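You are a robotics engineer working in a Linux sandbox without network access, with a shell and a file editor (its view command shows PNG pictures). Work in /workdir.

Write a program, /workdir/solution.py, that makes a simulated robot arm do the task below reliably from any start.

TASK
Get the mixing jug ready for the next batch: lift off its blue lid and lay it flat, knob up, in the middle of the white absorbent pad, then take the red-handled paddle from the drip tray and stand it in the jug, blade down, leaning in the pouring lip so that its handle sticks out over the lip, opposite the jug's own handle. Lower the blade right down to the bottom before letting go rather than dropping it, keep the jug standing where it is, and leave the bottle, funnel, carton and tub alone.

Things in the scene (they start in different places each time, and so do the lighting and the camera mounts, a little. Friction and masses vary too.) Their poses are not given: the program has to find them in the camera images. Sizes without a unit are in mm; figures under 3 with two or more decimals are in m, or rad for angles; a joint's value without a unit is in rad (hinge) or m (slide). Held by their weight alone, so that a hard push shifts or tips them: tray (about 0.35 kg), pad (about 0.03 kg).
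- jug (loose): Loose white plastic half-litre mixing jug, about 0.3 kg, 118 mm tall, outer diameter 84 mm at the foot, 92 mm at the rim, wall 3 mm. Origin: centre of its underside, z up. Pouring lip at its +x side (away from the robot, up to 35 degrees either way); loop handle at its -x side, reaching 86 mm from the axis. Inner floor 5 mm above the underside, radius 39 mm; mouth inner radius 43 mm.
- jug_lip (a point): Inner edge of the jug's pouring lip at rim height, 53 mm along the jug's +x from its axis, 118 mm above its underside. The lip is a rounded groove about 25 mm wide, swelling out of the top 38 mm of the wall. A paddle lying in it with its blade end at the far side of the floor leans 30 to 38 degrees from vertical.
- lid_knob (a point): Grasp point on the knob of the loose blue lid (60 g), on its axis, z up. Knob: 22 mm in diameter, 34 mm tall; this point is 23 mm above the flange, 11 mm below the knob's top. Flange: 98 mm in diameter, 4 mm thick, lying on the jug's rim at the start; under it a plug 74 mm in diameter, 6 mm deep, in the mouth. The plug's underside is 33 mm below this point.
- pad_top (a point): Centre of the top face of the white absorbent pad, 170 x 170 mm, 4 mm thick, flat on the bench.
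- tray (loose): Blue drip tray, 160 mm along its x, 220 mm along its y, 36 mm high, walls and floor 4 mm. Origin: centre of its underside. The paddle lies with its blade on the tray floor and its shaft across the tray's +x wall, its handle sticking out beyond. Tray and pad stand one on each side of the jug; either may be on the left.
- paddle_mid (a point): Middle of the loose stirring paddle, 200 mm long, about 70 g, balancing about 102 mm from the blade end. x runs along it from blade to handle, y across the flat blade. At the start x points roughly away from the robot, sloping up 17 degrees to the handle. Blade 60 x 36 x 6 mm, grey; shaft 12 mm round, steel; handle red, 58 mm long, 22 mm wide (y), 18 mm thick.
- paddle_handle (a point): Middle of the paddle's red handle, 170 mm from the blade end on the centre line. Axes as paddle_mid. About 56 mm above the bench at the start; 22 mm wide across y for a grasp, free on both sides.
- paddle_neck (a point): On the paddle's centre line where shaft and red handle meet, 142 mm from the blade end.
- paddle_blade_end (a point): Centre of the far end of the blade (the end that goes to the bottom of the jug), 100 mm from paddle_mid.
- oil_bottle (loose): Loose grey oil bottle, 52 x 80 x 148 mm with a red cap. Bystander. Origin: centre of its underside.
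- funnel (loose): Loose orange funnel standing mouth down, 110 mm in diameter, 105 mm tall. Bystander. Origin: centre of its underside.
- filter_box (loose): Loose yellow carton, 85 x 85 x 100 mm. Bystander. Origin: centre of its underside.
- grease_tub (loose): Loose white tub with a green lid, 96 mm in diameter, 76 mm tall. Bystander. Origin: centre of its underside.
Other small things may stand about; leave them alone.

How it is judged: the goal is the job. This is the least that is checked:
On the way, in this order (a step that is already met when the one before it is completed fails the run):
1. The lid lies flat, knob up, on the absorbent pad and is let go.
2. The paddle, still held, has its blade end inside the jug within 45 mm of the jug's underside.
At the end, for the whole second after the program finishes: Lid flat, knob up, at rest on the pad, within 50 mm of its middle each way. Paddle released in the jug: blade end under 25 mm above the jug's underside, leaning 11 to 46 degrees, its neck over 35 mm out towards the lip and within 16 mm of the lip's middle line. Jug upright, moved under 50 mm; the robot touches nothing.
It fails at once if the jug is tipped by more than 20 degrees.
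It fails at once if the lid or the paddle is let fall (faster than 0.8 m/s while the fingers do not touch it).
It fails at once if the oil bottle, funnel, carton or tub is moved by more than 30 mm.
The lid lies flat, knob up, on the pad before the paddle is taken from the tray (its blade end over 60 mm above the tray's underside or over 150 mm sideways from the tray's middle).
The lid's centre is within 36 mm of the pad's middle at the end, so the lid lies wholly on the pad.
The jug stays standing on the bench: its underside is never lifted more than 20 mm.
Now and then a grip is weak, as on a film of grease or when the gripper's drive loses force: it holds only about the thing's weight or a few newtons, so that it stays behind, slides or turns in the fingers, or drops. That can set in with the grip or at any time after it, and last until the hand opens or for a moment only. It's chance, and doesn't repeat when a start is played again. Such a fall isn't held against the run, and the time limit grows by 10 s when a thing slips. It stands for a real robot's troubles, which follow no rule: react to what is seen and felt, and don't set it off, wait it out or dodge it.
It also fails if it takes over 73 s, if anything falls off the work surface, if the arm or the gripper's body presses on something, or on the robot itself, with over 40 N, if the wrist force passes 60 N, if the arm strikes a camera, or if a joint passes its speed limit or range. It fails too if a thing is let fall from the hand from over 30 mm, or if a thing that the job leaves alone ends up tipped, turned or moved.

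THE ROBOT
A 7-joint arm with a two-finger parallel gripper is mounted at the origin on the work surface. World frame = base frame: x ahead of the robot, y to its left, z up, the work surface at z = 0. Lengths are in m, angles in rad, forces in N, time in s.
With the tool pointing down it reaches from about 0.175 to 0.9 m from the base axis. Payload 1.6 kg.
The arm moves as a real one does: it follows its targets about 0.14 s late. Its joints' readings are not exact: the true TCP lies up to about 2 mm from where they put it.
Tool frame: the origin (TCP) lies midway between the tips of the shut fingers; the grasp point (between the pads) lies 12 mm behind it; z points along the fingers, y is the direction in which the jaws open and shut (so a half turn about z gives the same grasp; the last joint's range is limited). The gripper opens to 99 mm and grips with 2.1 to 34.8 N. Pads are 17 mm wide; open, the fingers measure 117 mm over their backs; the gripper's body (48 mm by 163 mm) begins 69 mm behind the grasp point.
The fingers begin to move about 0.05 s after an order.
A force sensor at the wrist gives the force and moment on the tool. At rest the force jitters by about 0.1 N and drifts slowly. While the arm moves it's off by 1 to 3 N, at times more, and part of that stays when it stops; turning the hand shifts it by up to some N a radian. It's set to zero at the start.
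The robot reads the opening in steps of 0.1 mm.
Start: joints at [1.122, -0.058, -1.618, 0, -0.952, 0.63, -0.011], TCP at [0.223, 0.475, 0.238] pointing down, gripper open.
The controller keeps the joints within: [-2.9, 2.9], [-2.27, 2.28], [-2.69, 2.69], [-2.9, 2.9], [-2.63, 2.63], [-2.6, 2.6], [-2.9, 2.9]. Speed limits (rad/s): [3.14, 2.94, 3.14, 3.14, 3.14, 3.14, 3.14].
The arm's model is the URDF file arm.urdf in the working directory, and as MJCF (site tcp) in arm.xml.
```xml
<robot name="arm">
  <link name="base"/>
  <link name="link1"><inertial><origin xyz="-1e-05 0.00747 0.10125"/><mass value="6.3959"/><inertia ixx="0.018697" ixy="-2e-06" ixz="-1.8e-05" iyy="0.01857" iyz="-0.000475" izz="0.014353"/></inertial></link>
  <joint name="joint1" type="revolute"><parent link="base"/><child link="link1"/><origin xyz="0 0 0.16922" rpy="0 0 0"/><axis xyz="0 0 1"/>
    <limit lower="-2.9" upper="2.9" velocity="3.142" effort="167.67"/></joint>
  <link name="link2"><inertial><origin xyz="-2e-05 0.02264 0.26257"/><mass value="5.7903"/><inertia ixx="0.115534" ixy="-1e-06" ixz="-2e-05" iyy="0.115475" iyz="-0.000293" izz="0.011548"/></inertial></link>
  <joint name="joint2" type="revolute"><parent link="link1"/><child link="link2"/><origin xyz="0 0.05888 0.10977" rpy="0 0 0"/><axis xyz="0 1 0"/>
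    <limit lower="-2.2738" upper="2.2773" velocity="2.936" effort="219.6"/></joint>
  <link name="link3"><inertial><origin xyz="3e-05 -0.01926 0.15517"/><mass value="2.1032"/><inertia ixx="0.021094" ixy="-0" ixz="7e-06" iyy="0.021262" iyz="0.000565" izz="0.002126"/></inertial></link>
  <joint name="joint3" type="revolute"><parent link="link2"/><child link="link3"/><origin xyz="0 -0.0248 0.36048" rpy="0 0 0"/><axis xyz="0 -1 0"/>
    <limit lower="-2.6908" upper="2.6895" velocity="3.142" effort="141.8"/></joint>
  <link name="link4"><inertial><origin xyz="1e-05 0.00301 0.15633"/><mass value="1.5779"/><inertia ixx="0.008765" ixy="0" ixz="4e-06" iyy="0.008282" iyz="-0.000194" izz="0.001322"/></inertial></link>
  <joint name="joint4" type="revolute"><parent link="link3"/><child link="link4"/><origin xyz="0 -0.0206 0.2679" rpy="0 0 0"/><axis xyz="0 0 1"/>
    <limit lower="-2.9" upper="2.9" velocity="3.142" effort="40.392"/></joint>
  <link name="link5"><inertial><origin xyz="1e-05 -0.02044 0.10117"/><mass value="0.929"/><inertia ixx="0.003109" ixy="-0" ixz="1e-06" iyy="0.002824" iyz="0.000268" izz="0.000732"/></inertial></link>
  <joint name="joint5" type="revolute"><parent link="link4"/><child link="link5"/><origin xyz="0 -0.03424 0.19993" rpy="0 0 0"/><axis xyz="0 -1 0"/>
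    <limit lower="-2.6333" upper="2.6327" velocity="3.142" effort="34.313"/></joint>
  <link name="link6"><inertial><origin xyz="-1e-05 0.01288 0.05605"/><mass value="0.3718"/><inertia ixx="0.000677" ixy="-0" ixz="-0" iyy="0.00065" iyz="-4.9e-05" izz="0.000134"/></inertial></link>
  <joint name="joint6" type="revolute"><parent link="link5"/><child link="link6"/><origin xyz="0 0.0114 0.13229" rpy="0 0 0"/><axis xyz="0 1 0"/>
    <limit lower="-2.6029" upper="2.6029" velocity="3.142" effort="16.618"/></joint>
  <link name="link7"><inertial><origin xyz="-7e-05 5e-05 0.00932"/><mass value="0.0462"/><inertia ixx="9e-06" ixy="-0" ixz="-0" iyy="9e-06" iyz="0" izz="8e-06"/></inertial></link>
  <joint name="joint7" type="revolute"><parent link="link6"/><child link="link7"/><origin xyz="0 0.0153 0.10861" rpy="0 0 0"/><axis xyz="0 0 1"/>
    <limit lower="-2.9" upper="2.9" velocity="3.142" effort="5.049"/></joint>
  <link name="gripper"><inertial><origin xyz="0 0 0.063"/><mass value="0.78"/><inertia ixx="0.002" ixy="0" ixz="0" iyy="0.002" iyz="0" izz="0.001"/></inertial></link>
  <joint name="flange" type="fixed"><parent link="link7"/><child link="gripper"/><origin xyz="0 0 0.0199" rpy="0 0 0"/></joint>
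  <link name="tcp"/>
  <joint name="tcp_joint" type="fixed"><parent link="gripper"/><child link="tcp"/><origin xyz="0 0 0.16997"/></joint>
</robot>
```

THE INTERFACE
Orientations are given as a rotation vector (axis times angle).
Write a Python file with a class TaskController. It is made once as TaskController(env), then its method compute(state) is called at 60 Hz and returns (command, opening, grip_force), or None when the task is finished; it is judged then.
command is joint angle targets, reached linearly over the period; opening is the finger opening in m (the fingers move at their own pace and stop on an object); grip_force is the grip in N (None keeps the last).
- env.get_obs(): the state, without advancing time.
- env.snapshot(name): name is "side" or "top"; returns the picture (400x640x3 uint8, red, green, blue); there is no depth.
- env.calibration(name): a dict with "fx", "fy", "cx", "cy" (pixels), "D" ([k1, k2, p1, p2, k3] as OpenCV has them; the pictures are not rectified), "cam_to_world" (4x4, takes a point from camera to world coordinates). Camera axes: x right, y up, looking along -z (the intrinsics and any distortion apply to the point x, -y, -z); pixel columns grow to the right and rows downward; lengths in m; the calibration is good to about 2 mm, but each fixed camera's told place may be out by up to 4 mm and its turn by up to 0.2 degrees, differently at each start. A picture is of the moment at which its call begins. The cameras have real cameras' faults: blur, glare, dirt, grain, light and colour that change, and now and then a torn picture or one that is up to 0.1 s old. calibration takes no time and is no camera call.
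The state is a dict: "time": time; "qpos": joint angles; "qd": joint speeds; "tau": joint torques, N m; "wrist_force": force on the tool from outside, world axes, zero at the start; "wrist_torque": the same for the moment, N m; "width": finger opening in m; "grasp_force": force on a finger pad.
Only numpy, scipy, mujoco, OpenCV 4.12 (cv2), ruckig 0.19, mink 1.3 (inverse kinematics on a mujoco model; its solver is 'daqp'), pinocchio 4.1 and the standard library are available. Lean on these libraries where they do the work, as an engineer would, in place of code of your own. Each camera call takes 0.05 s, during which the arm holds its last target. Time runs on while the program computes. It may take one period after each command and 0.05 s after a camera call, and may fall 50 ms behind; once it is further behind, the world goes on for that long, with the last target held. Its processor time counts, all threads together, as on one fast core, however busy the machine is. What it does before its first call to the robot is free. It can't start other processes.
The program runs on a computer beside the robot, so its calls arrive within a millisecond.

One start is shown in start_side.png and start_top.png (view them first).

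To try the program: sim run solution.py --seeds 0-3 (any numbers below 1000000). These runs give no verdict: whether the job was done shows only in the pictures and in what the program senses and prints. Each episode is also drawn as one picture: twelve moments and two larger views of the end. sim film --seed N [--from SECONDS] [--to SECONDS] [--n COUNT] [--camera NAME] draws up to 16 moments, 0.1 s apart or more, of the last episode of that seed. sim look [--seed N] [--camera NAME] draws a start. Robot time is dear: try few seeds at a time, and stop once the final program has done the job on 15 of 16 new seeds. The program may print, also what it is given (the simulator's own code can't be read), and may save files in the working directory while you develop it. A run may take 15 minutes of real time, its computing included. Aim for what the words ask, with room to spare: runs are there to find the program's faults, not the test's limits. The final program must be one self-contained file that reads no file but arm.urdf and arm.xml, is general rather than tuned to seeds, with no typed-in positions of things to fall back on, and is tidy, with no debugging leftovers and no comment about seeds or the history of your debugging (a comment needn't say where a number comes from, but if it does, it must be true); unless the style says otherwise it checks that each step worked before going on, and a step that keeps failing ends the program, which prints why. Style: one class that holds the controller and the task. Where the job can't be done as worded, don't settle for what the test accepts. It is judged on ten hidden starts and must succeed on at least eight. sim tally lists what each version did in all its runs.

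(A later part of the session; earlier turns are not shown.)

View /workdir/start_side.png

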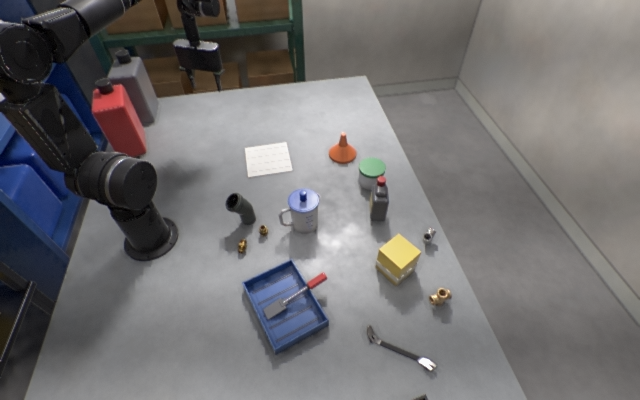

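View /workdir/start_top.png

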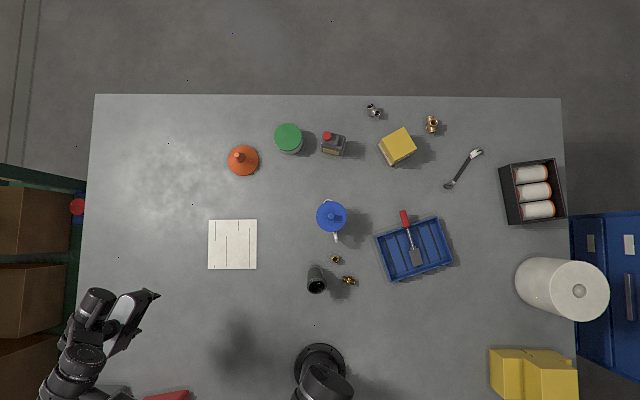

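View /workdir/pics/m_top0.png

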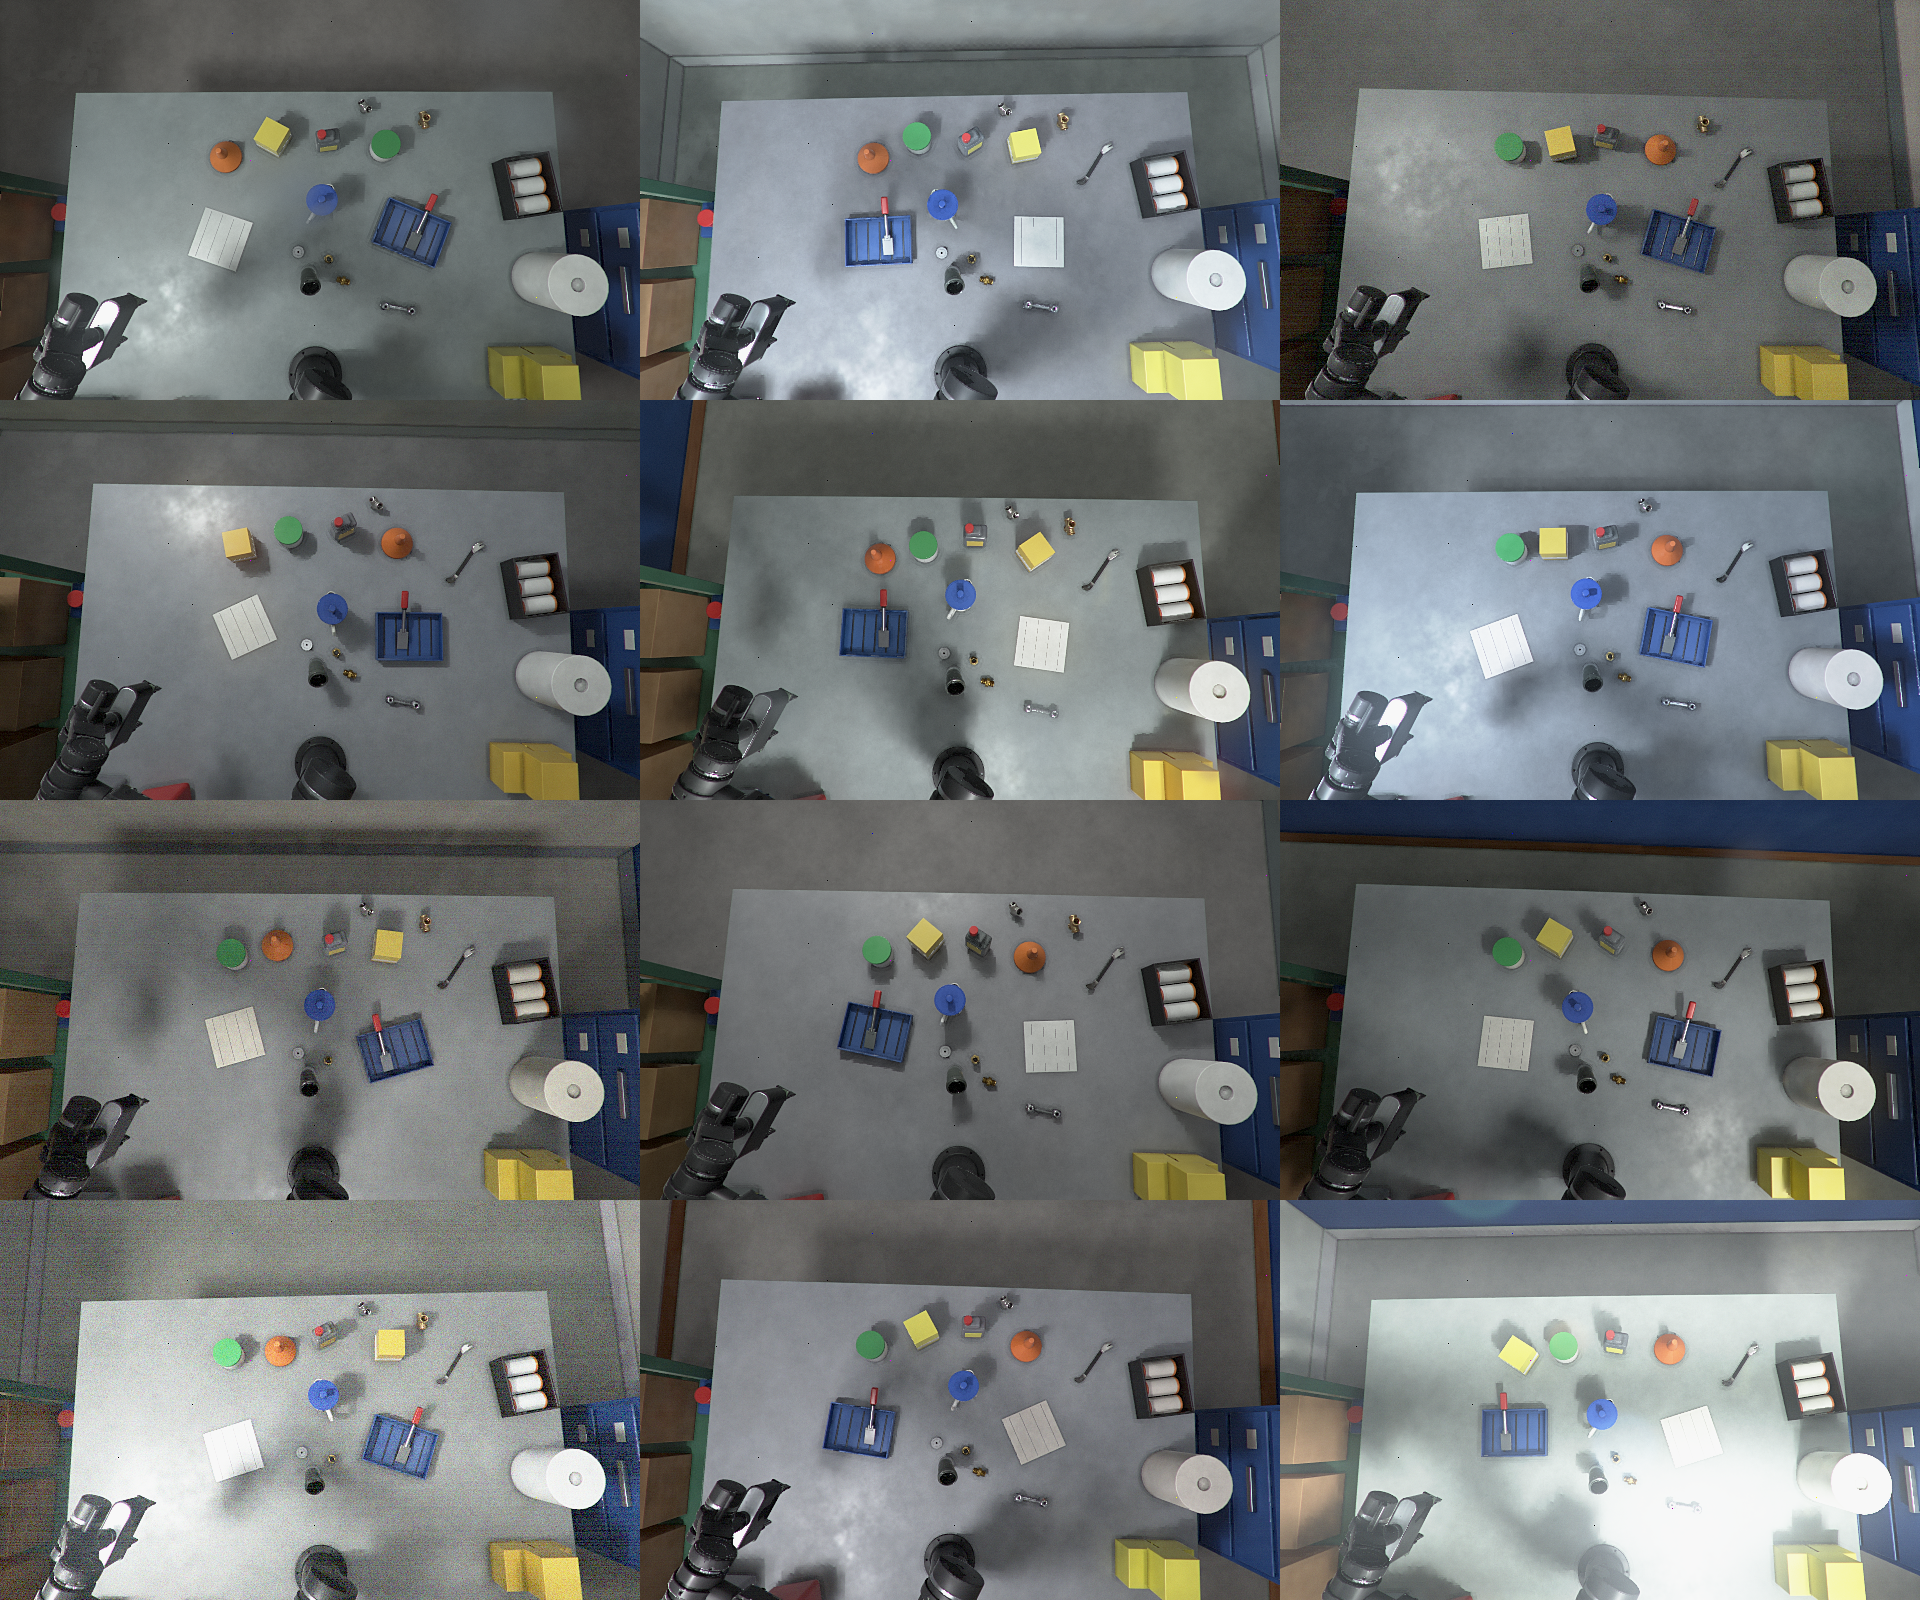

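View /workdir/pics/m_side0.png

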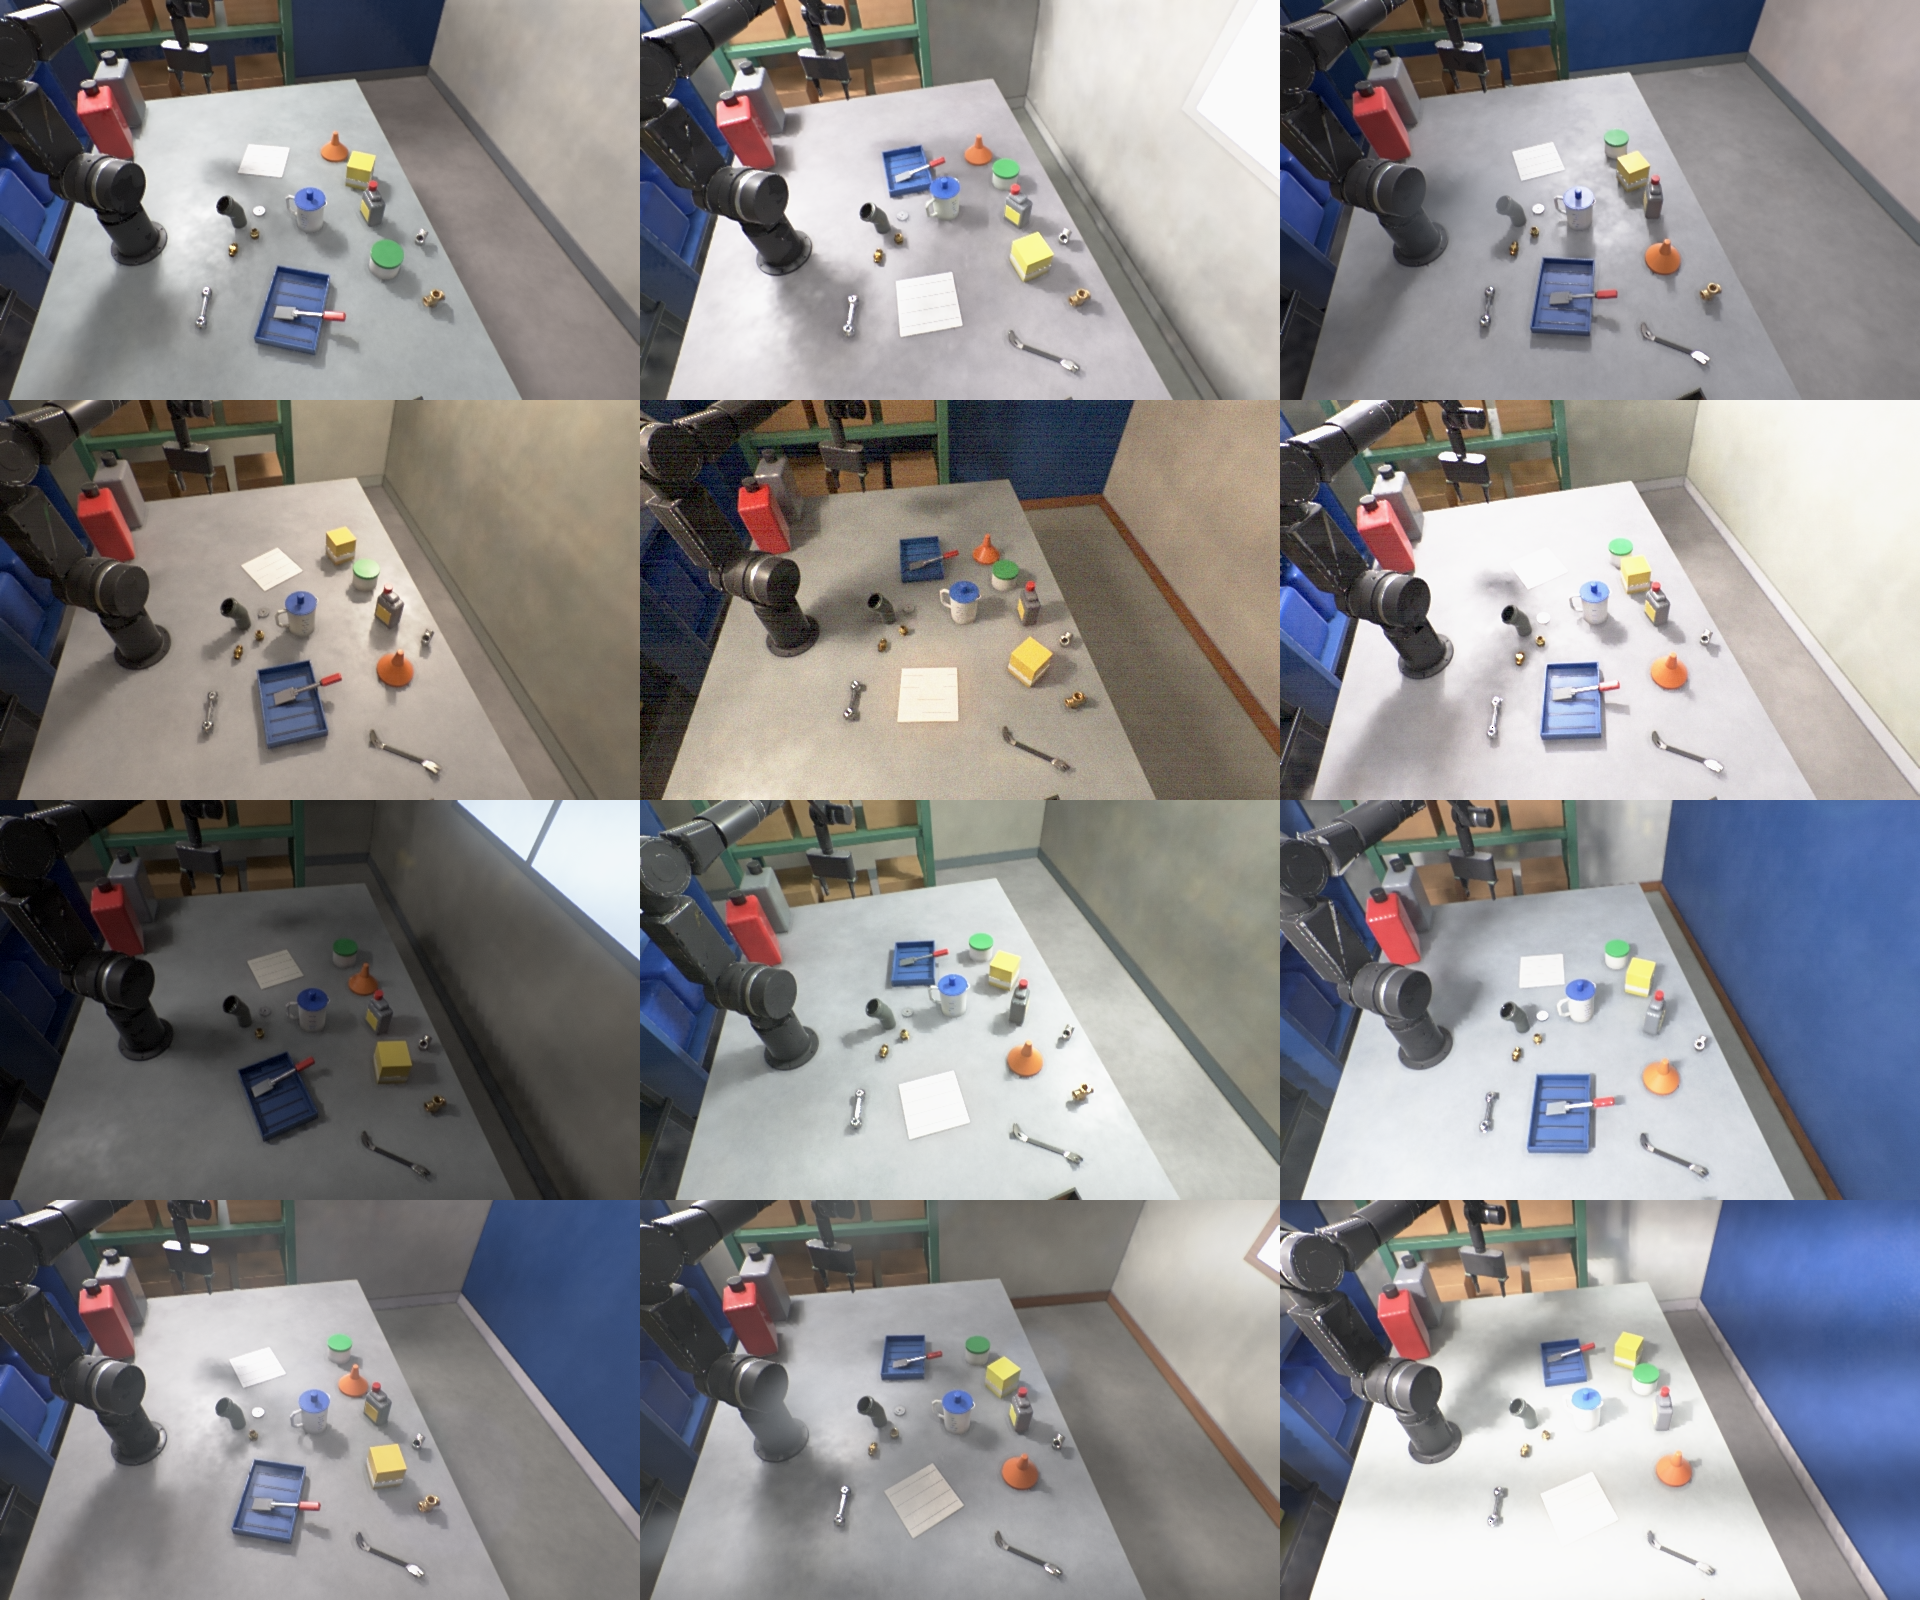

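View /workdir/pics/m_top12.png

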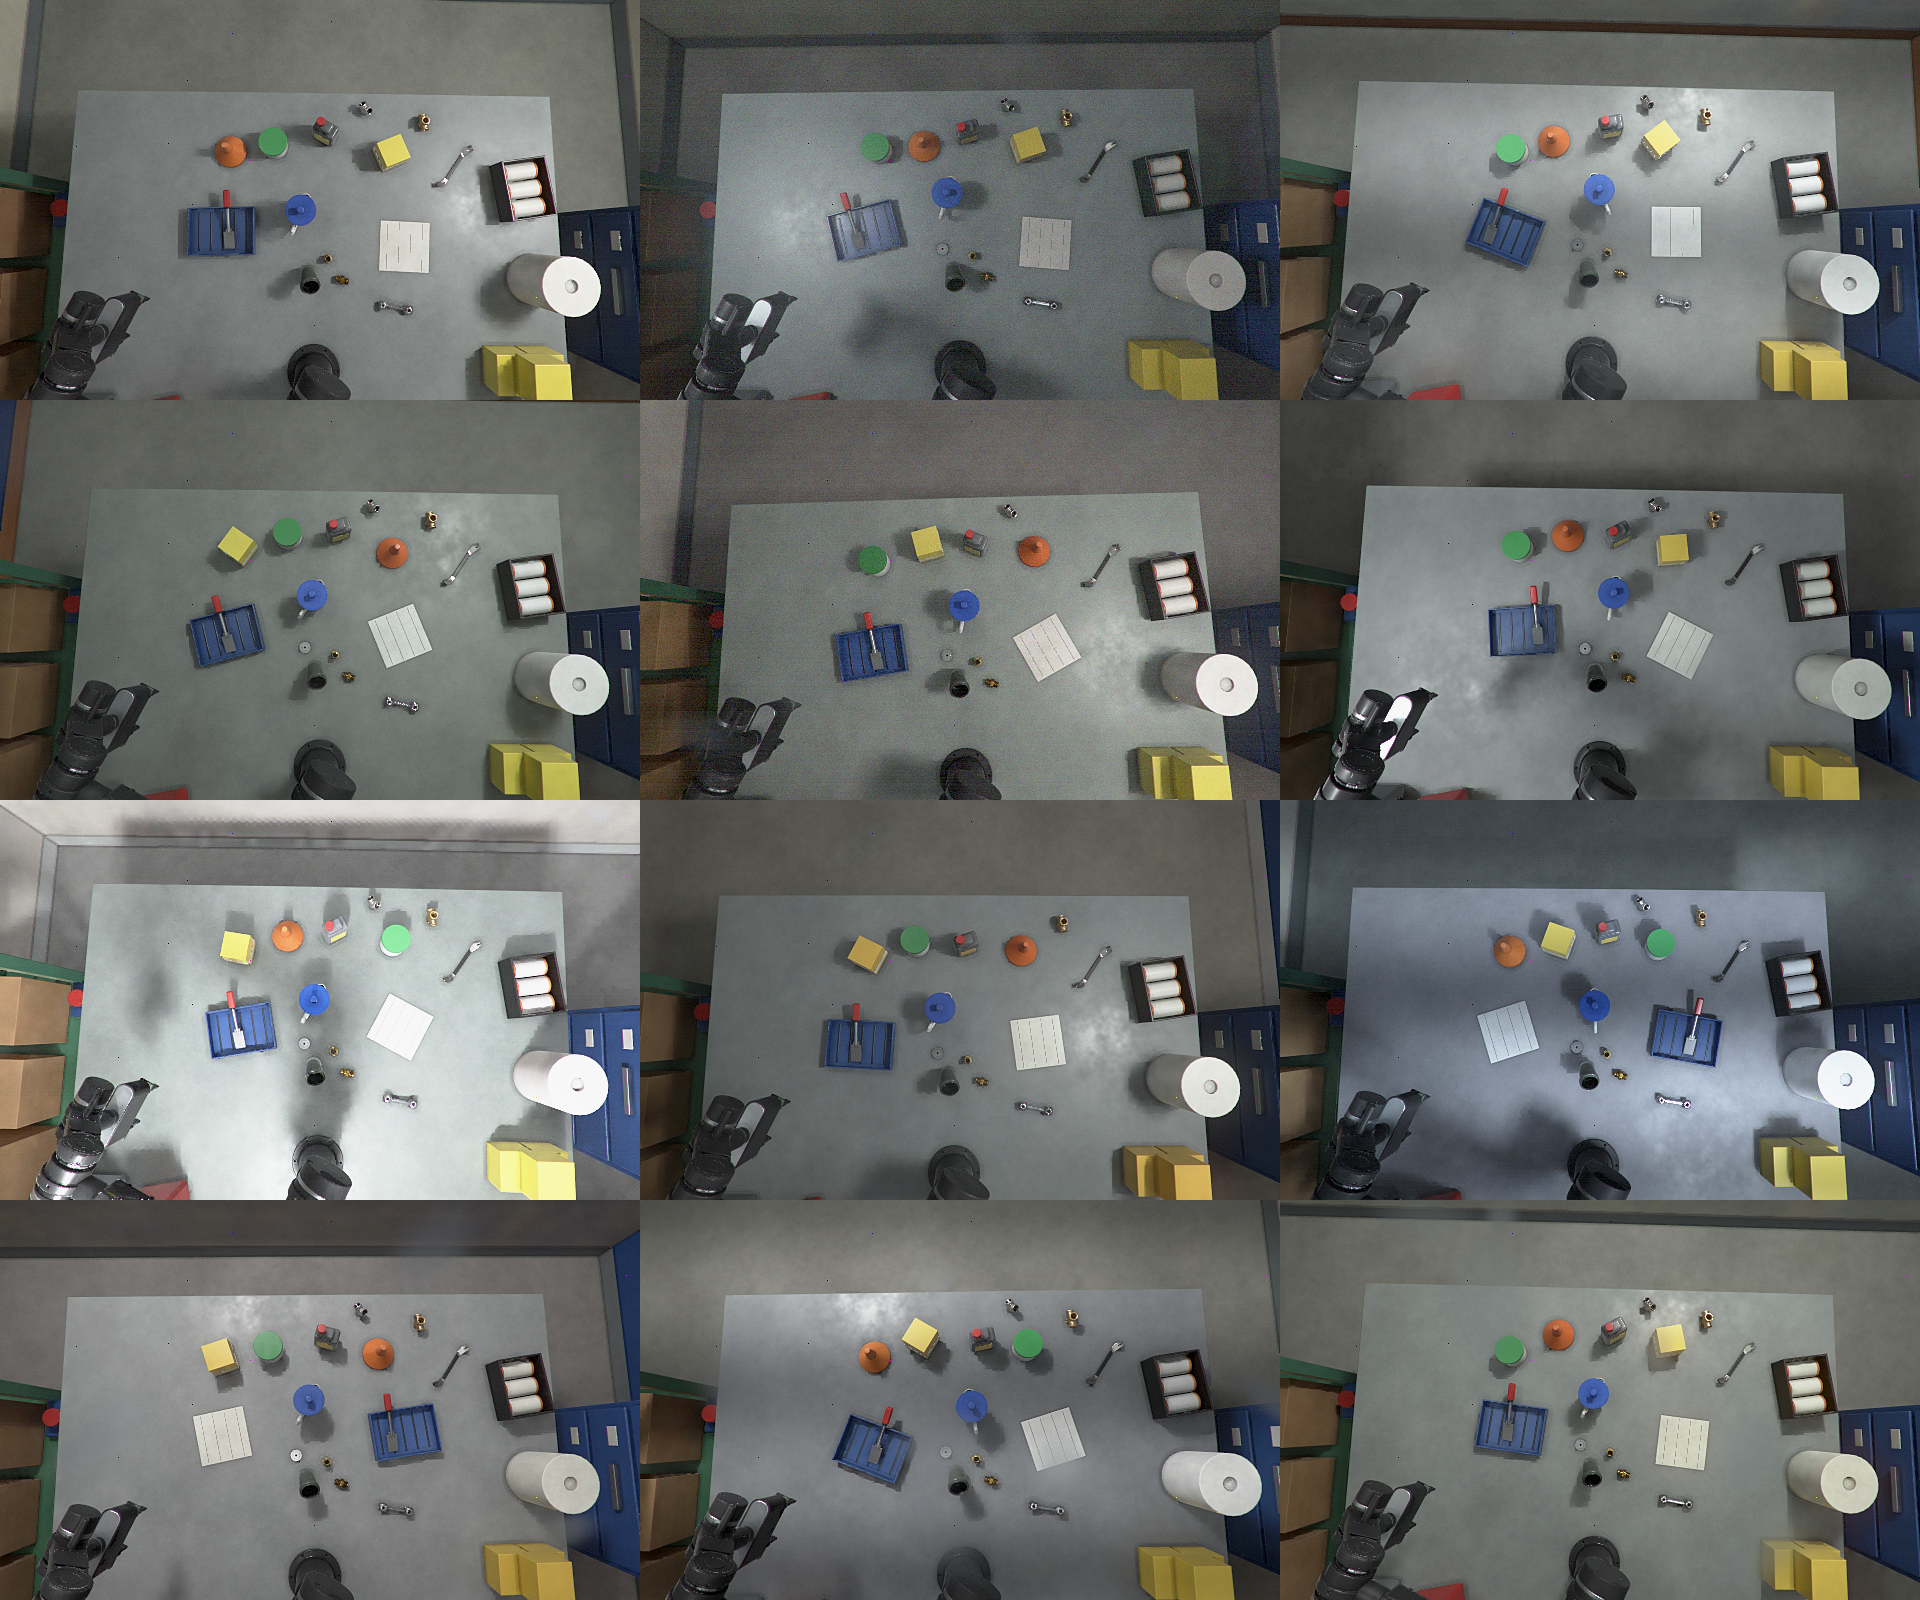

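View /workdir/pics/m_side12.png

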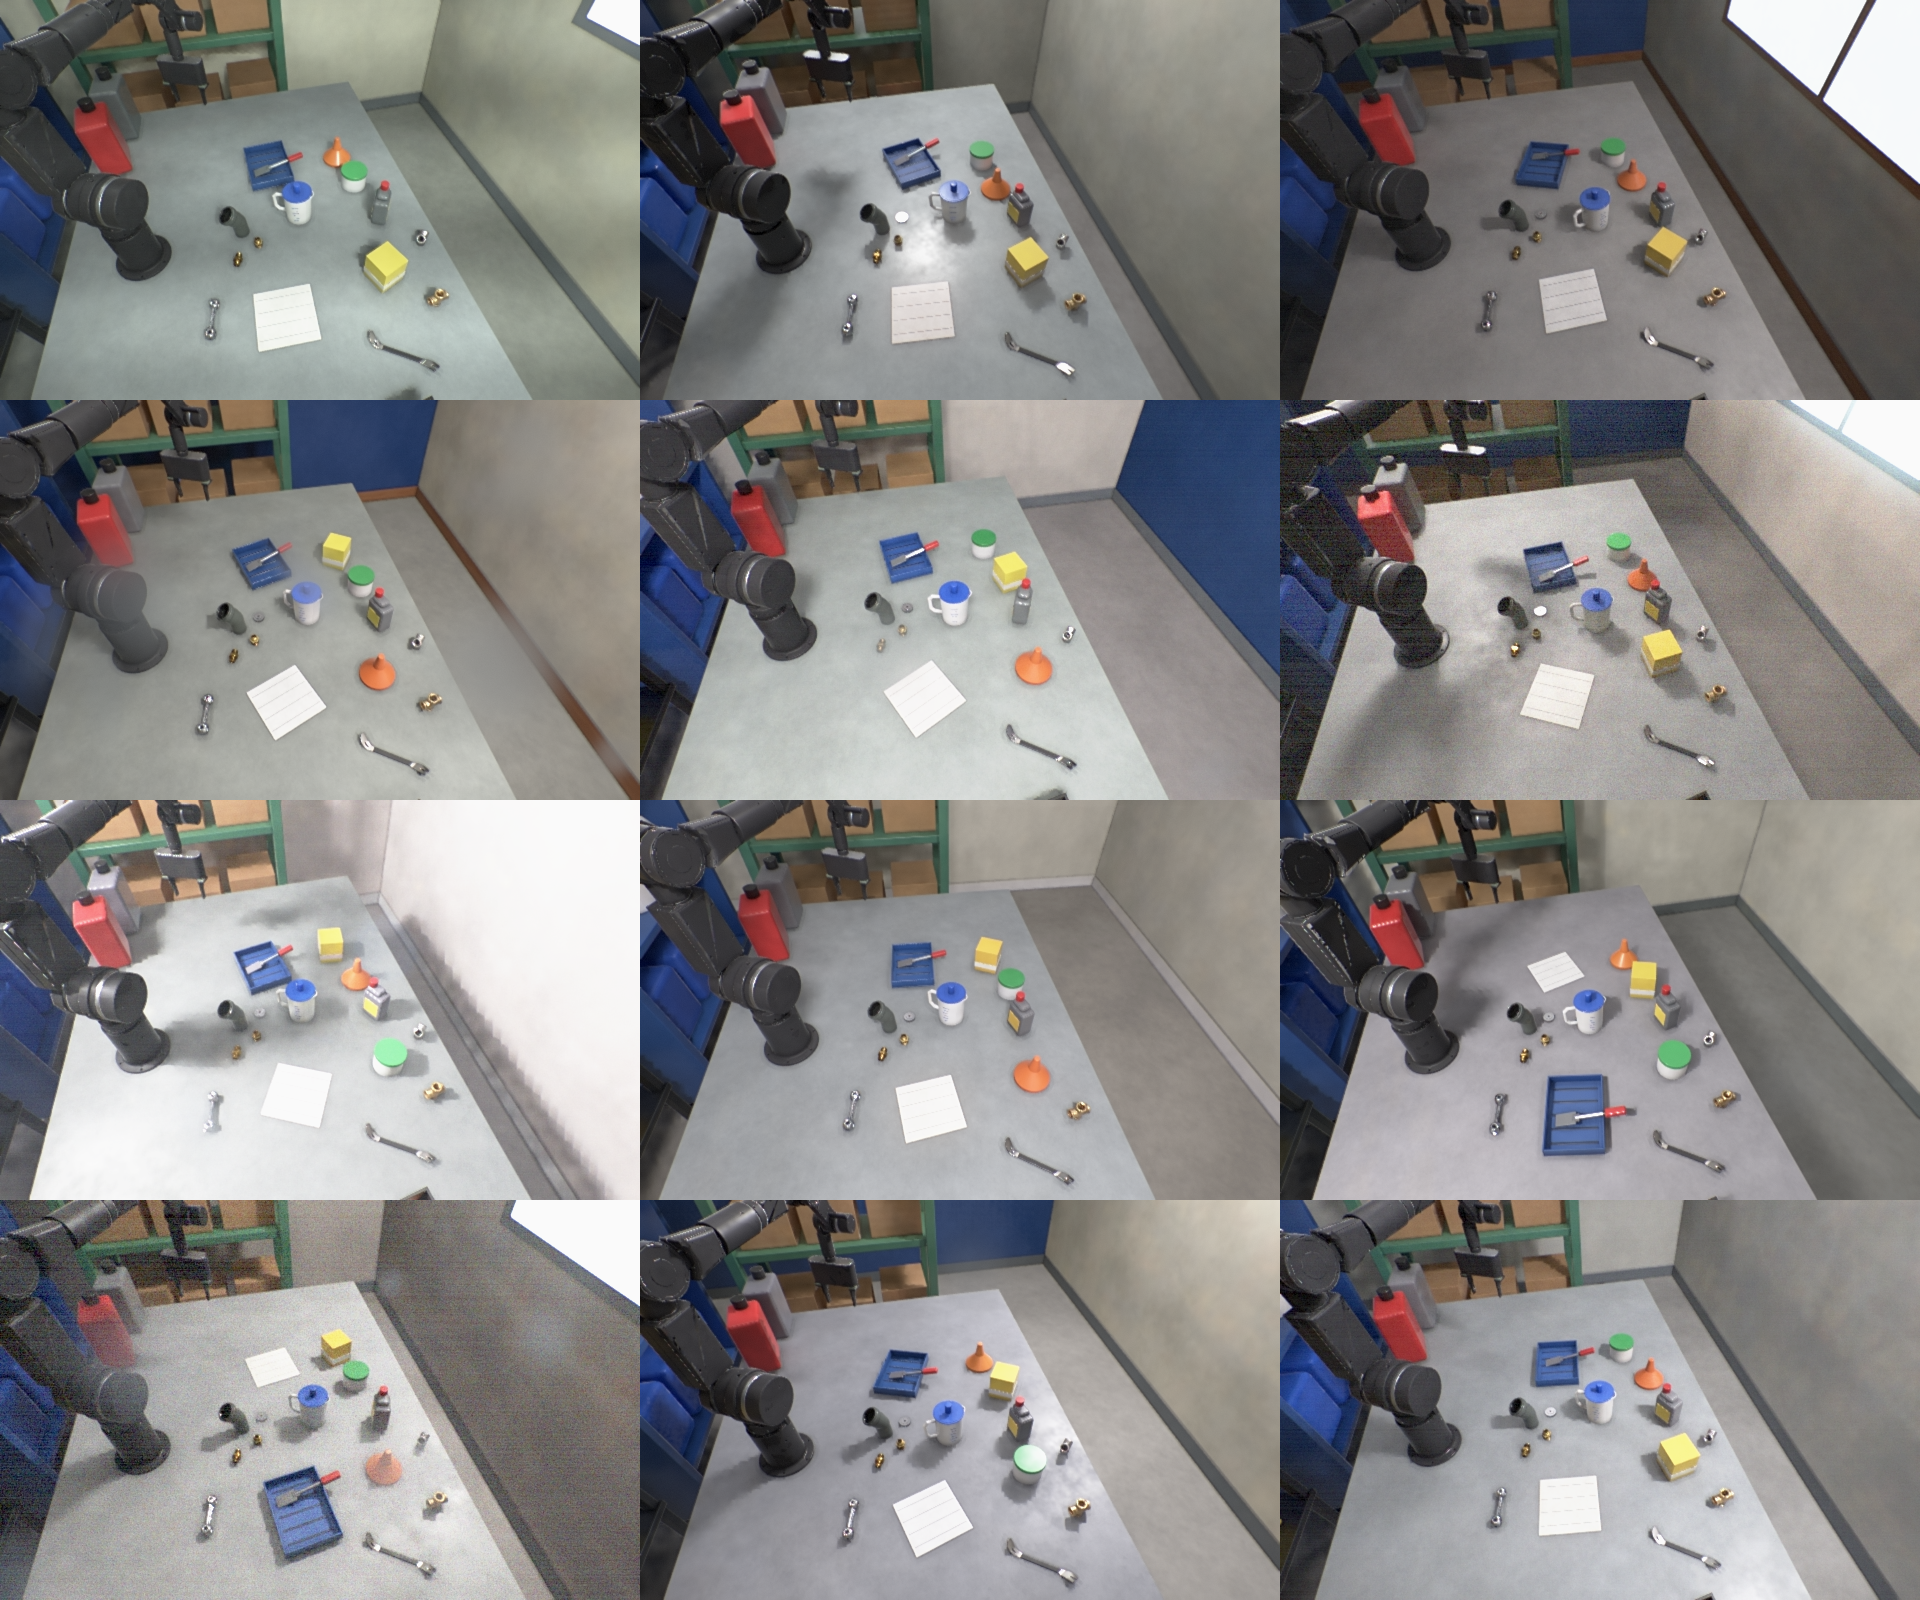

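```bash
cd /workdir; cat > util.py <<'E'
import pickle,cv2,numpy as np
def load(s):
    d=pickle.load(open(f'data/s{s}.pkl','rb'))
    return {n:np.median(d[n]['imgs'],0).astype(np.float32) for n in d},{n:d[n]['cal'] for n in d}
def proj(c,P):
    T=c['cam_to_world'];p=(np.asarray(P)-T[:3,3])@T[:3,:3]
    x=p[...,0]/-p[...,2];y=p[...,1]/p[...,2];k1,k2,p1,p2,k3=c['D'];r=x*x+y*y;g=1+r*(k1+r*(k2+r*k3))
    return np.stack([c['fx']*(x*g+2*p1*x*y+p2*(r+2*x*x))+c['cx'],c['fy']*(y*g+p1*(r+2*y*y)+2*p2*x*y)+c['cy']],-1)
def ortho(im,c,ctr,z,half,res):
    a=np.arange(half,-half,-res);X,Y=np.meshgrid(ctr[0]+a,ctr[1]+a,indexing='ij')
    uv=proj(c,np.stack([X,Y,X*0+z],-1)).astype(np.float32)
    return cv2.remap(im,uv,None,cv2.INTER_CUBIC),X,Y
E
python3 - <<'E'
from util import *
A=[];B=[]
for s in range(24):
    im,c=load(s)
    o,X,Y=ortho(im['top'],c['top'],(.52,0),.122,.12,.002)
    m=(o[...,2]-o[...,0])>60
    n,l,st,ce=cv2.connectedComponentsWithStats(m.astype(np.uint8));m=l==1+st[1:,4].argmax()
    p=np.array([X[m].mean(),Y[m].mean(),.1]);print(s,p)
    t=[]
    for n in('top','side'):
        u,v=proj(c[n],p).astype(int);t.append(cv2.resize(im[n][v-32:v+32,u-32:u+32],None,fx=4,fy=4,interpolation=cv2.INTER_CUBIC))
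    A.append(np.hstack(t))
cv2.imwrite('pics/z.png',np.vstack([np.hstack(A[i:i+4]) for i in range(0,24,4)]).clip(0,255)[...,::-1])
im,c=load(3)
cv2.imwrite('pics/z2.png',np.hstack([cv2.resize(im['side'][0:130,130:260],None,fx=6,fy=6,interpolation=cv2.INTER_CUBIC),cv2.resize(im['side'][240:370,230:360],None,fx=6,fy=6,interpolation=cv2.INTER_CUBIC)]).clip(0,255)[...,::-1])
E
```

View /workdir/pics/z.png

View /workdir/pics/z2.png

View /workdir/pics/look_1.png

```text
0 [ 0.5628634  -0.02127698  0.1       ]
1 [0.53795829 0.05170053 0.1       ]
2 [ 0.52648148 -0.01843287  0.1       ]
3 [ 0.50955611 -0.02667962  0.1       ]
4 [5.72038245e-01 2.54218223e-04 1.00000000e-01]
5 [0.56359894 0.03142011 0.1       ]
6 [ 0.54153499 -0.01701215  0.1       ]
7 [0.54863057 0.03815905 0.1       ]
8 [0.52551119 0.04593781 0.1       ]
9 [ 0.57471483 -0.01965671  0.1       ]
10 [ 0.57669265 -0.03001098  0.1       ]
11 [ 0.50616496 -0.00055526  0.1       ]
12 [0.52109565 0.04545971 0.1       ]
13 [0.57171583 0.03825166 0.1       ]
14 [ 0.56477797 -0.01102754  0.1       ]
15 [0.55493898 0.03348323 0.1       ]
16 [ 0.54335042 -0.01057716  0.1       ]
17 [ 0.56308362 -0.02881695  0.1       ]
18 [0.53237962 0.02289973 0.1       ]
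19 [0.5360913  0.04475228 0.1       ]
20 [ 0.52207403 -0.00683448  0.1       ]
21 [0.5670443  0.01531719 0.1       ]
22 [ 0.53000816 -0.03069971  0.1       ]
23 [0.55611979 0.01073246 0.1       ]
[ WARN:0@1.415] global loadsave.cpp:1063 imwrite_ Unsupported depth image for selected encoder is fallbacked to CV_8U.
```

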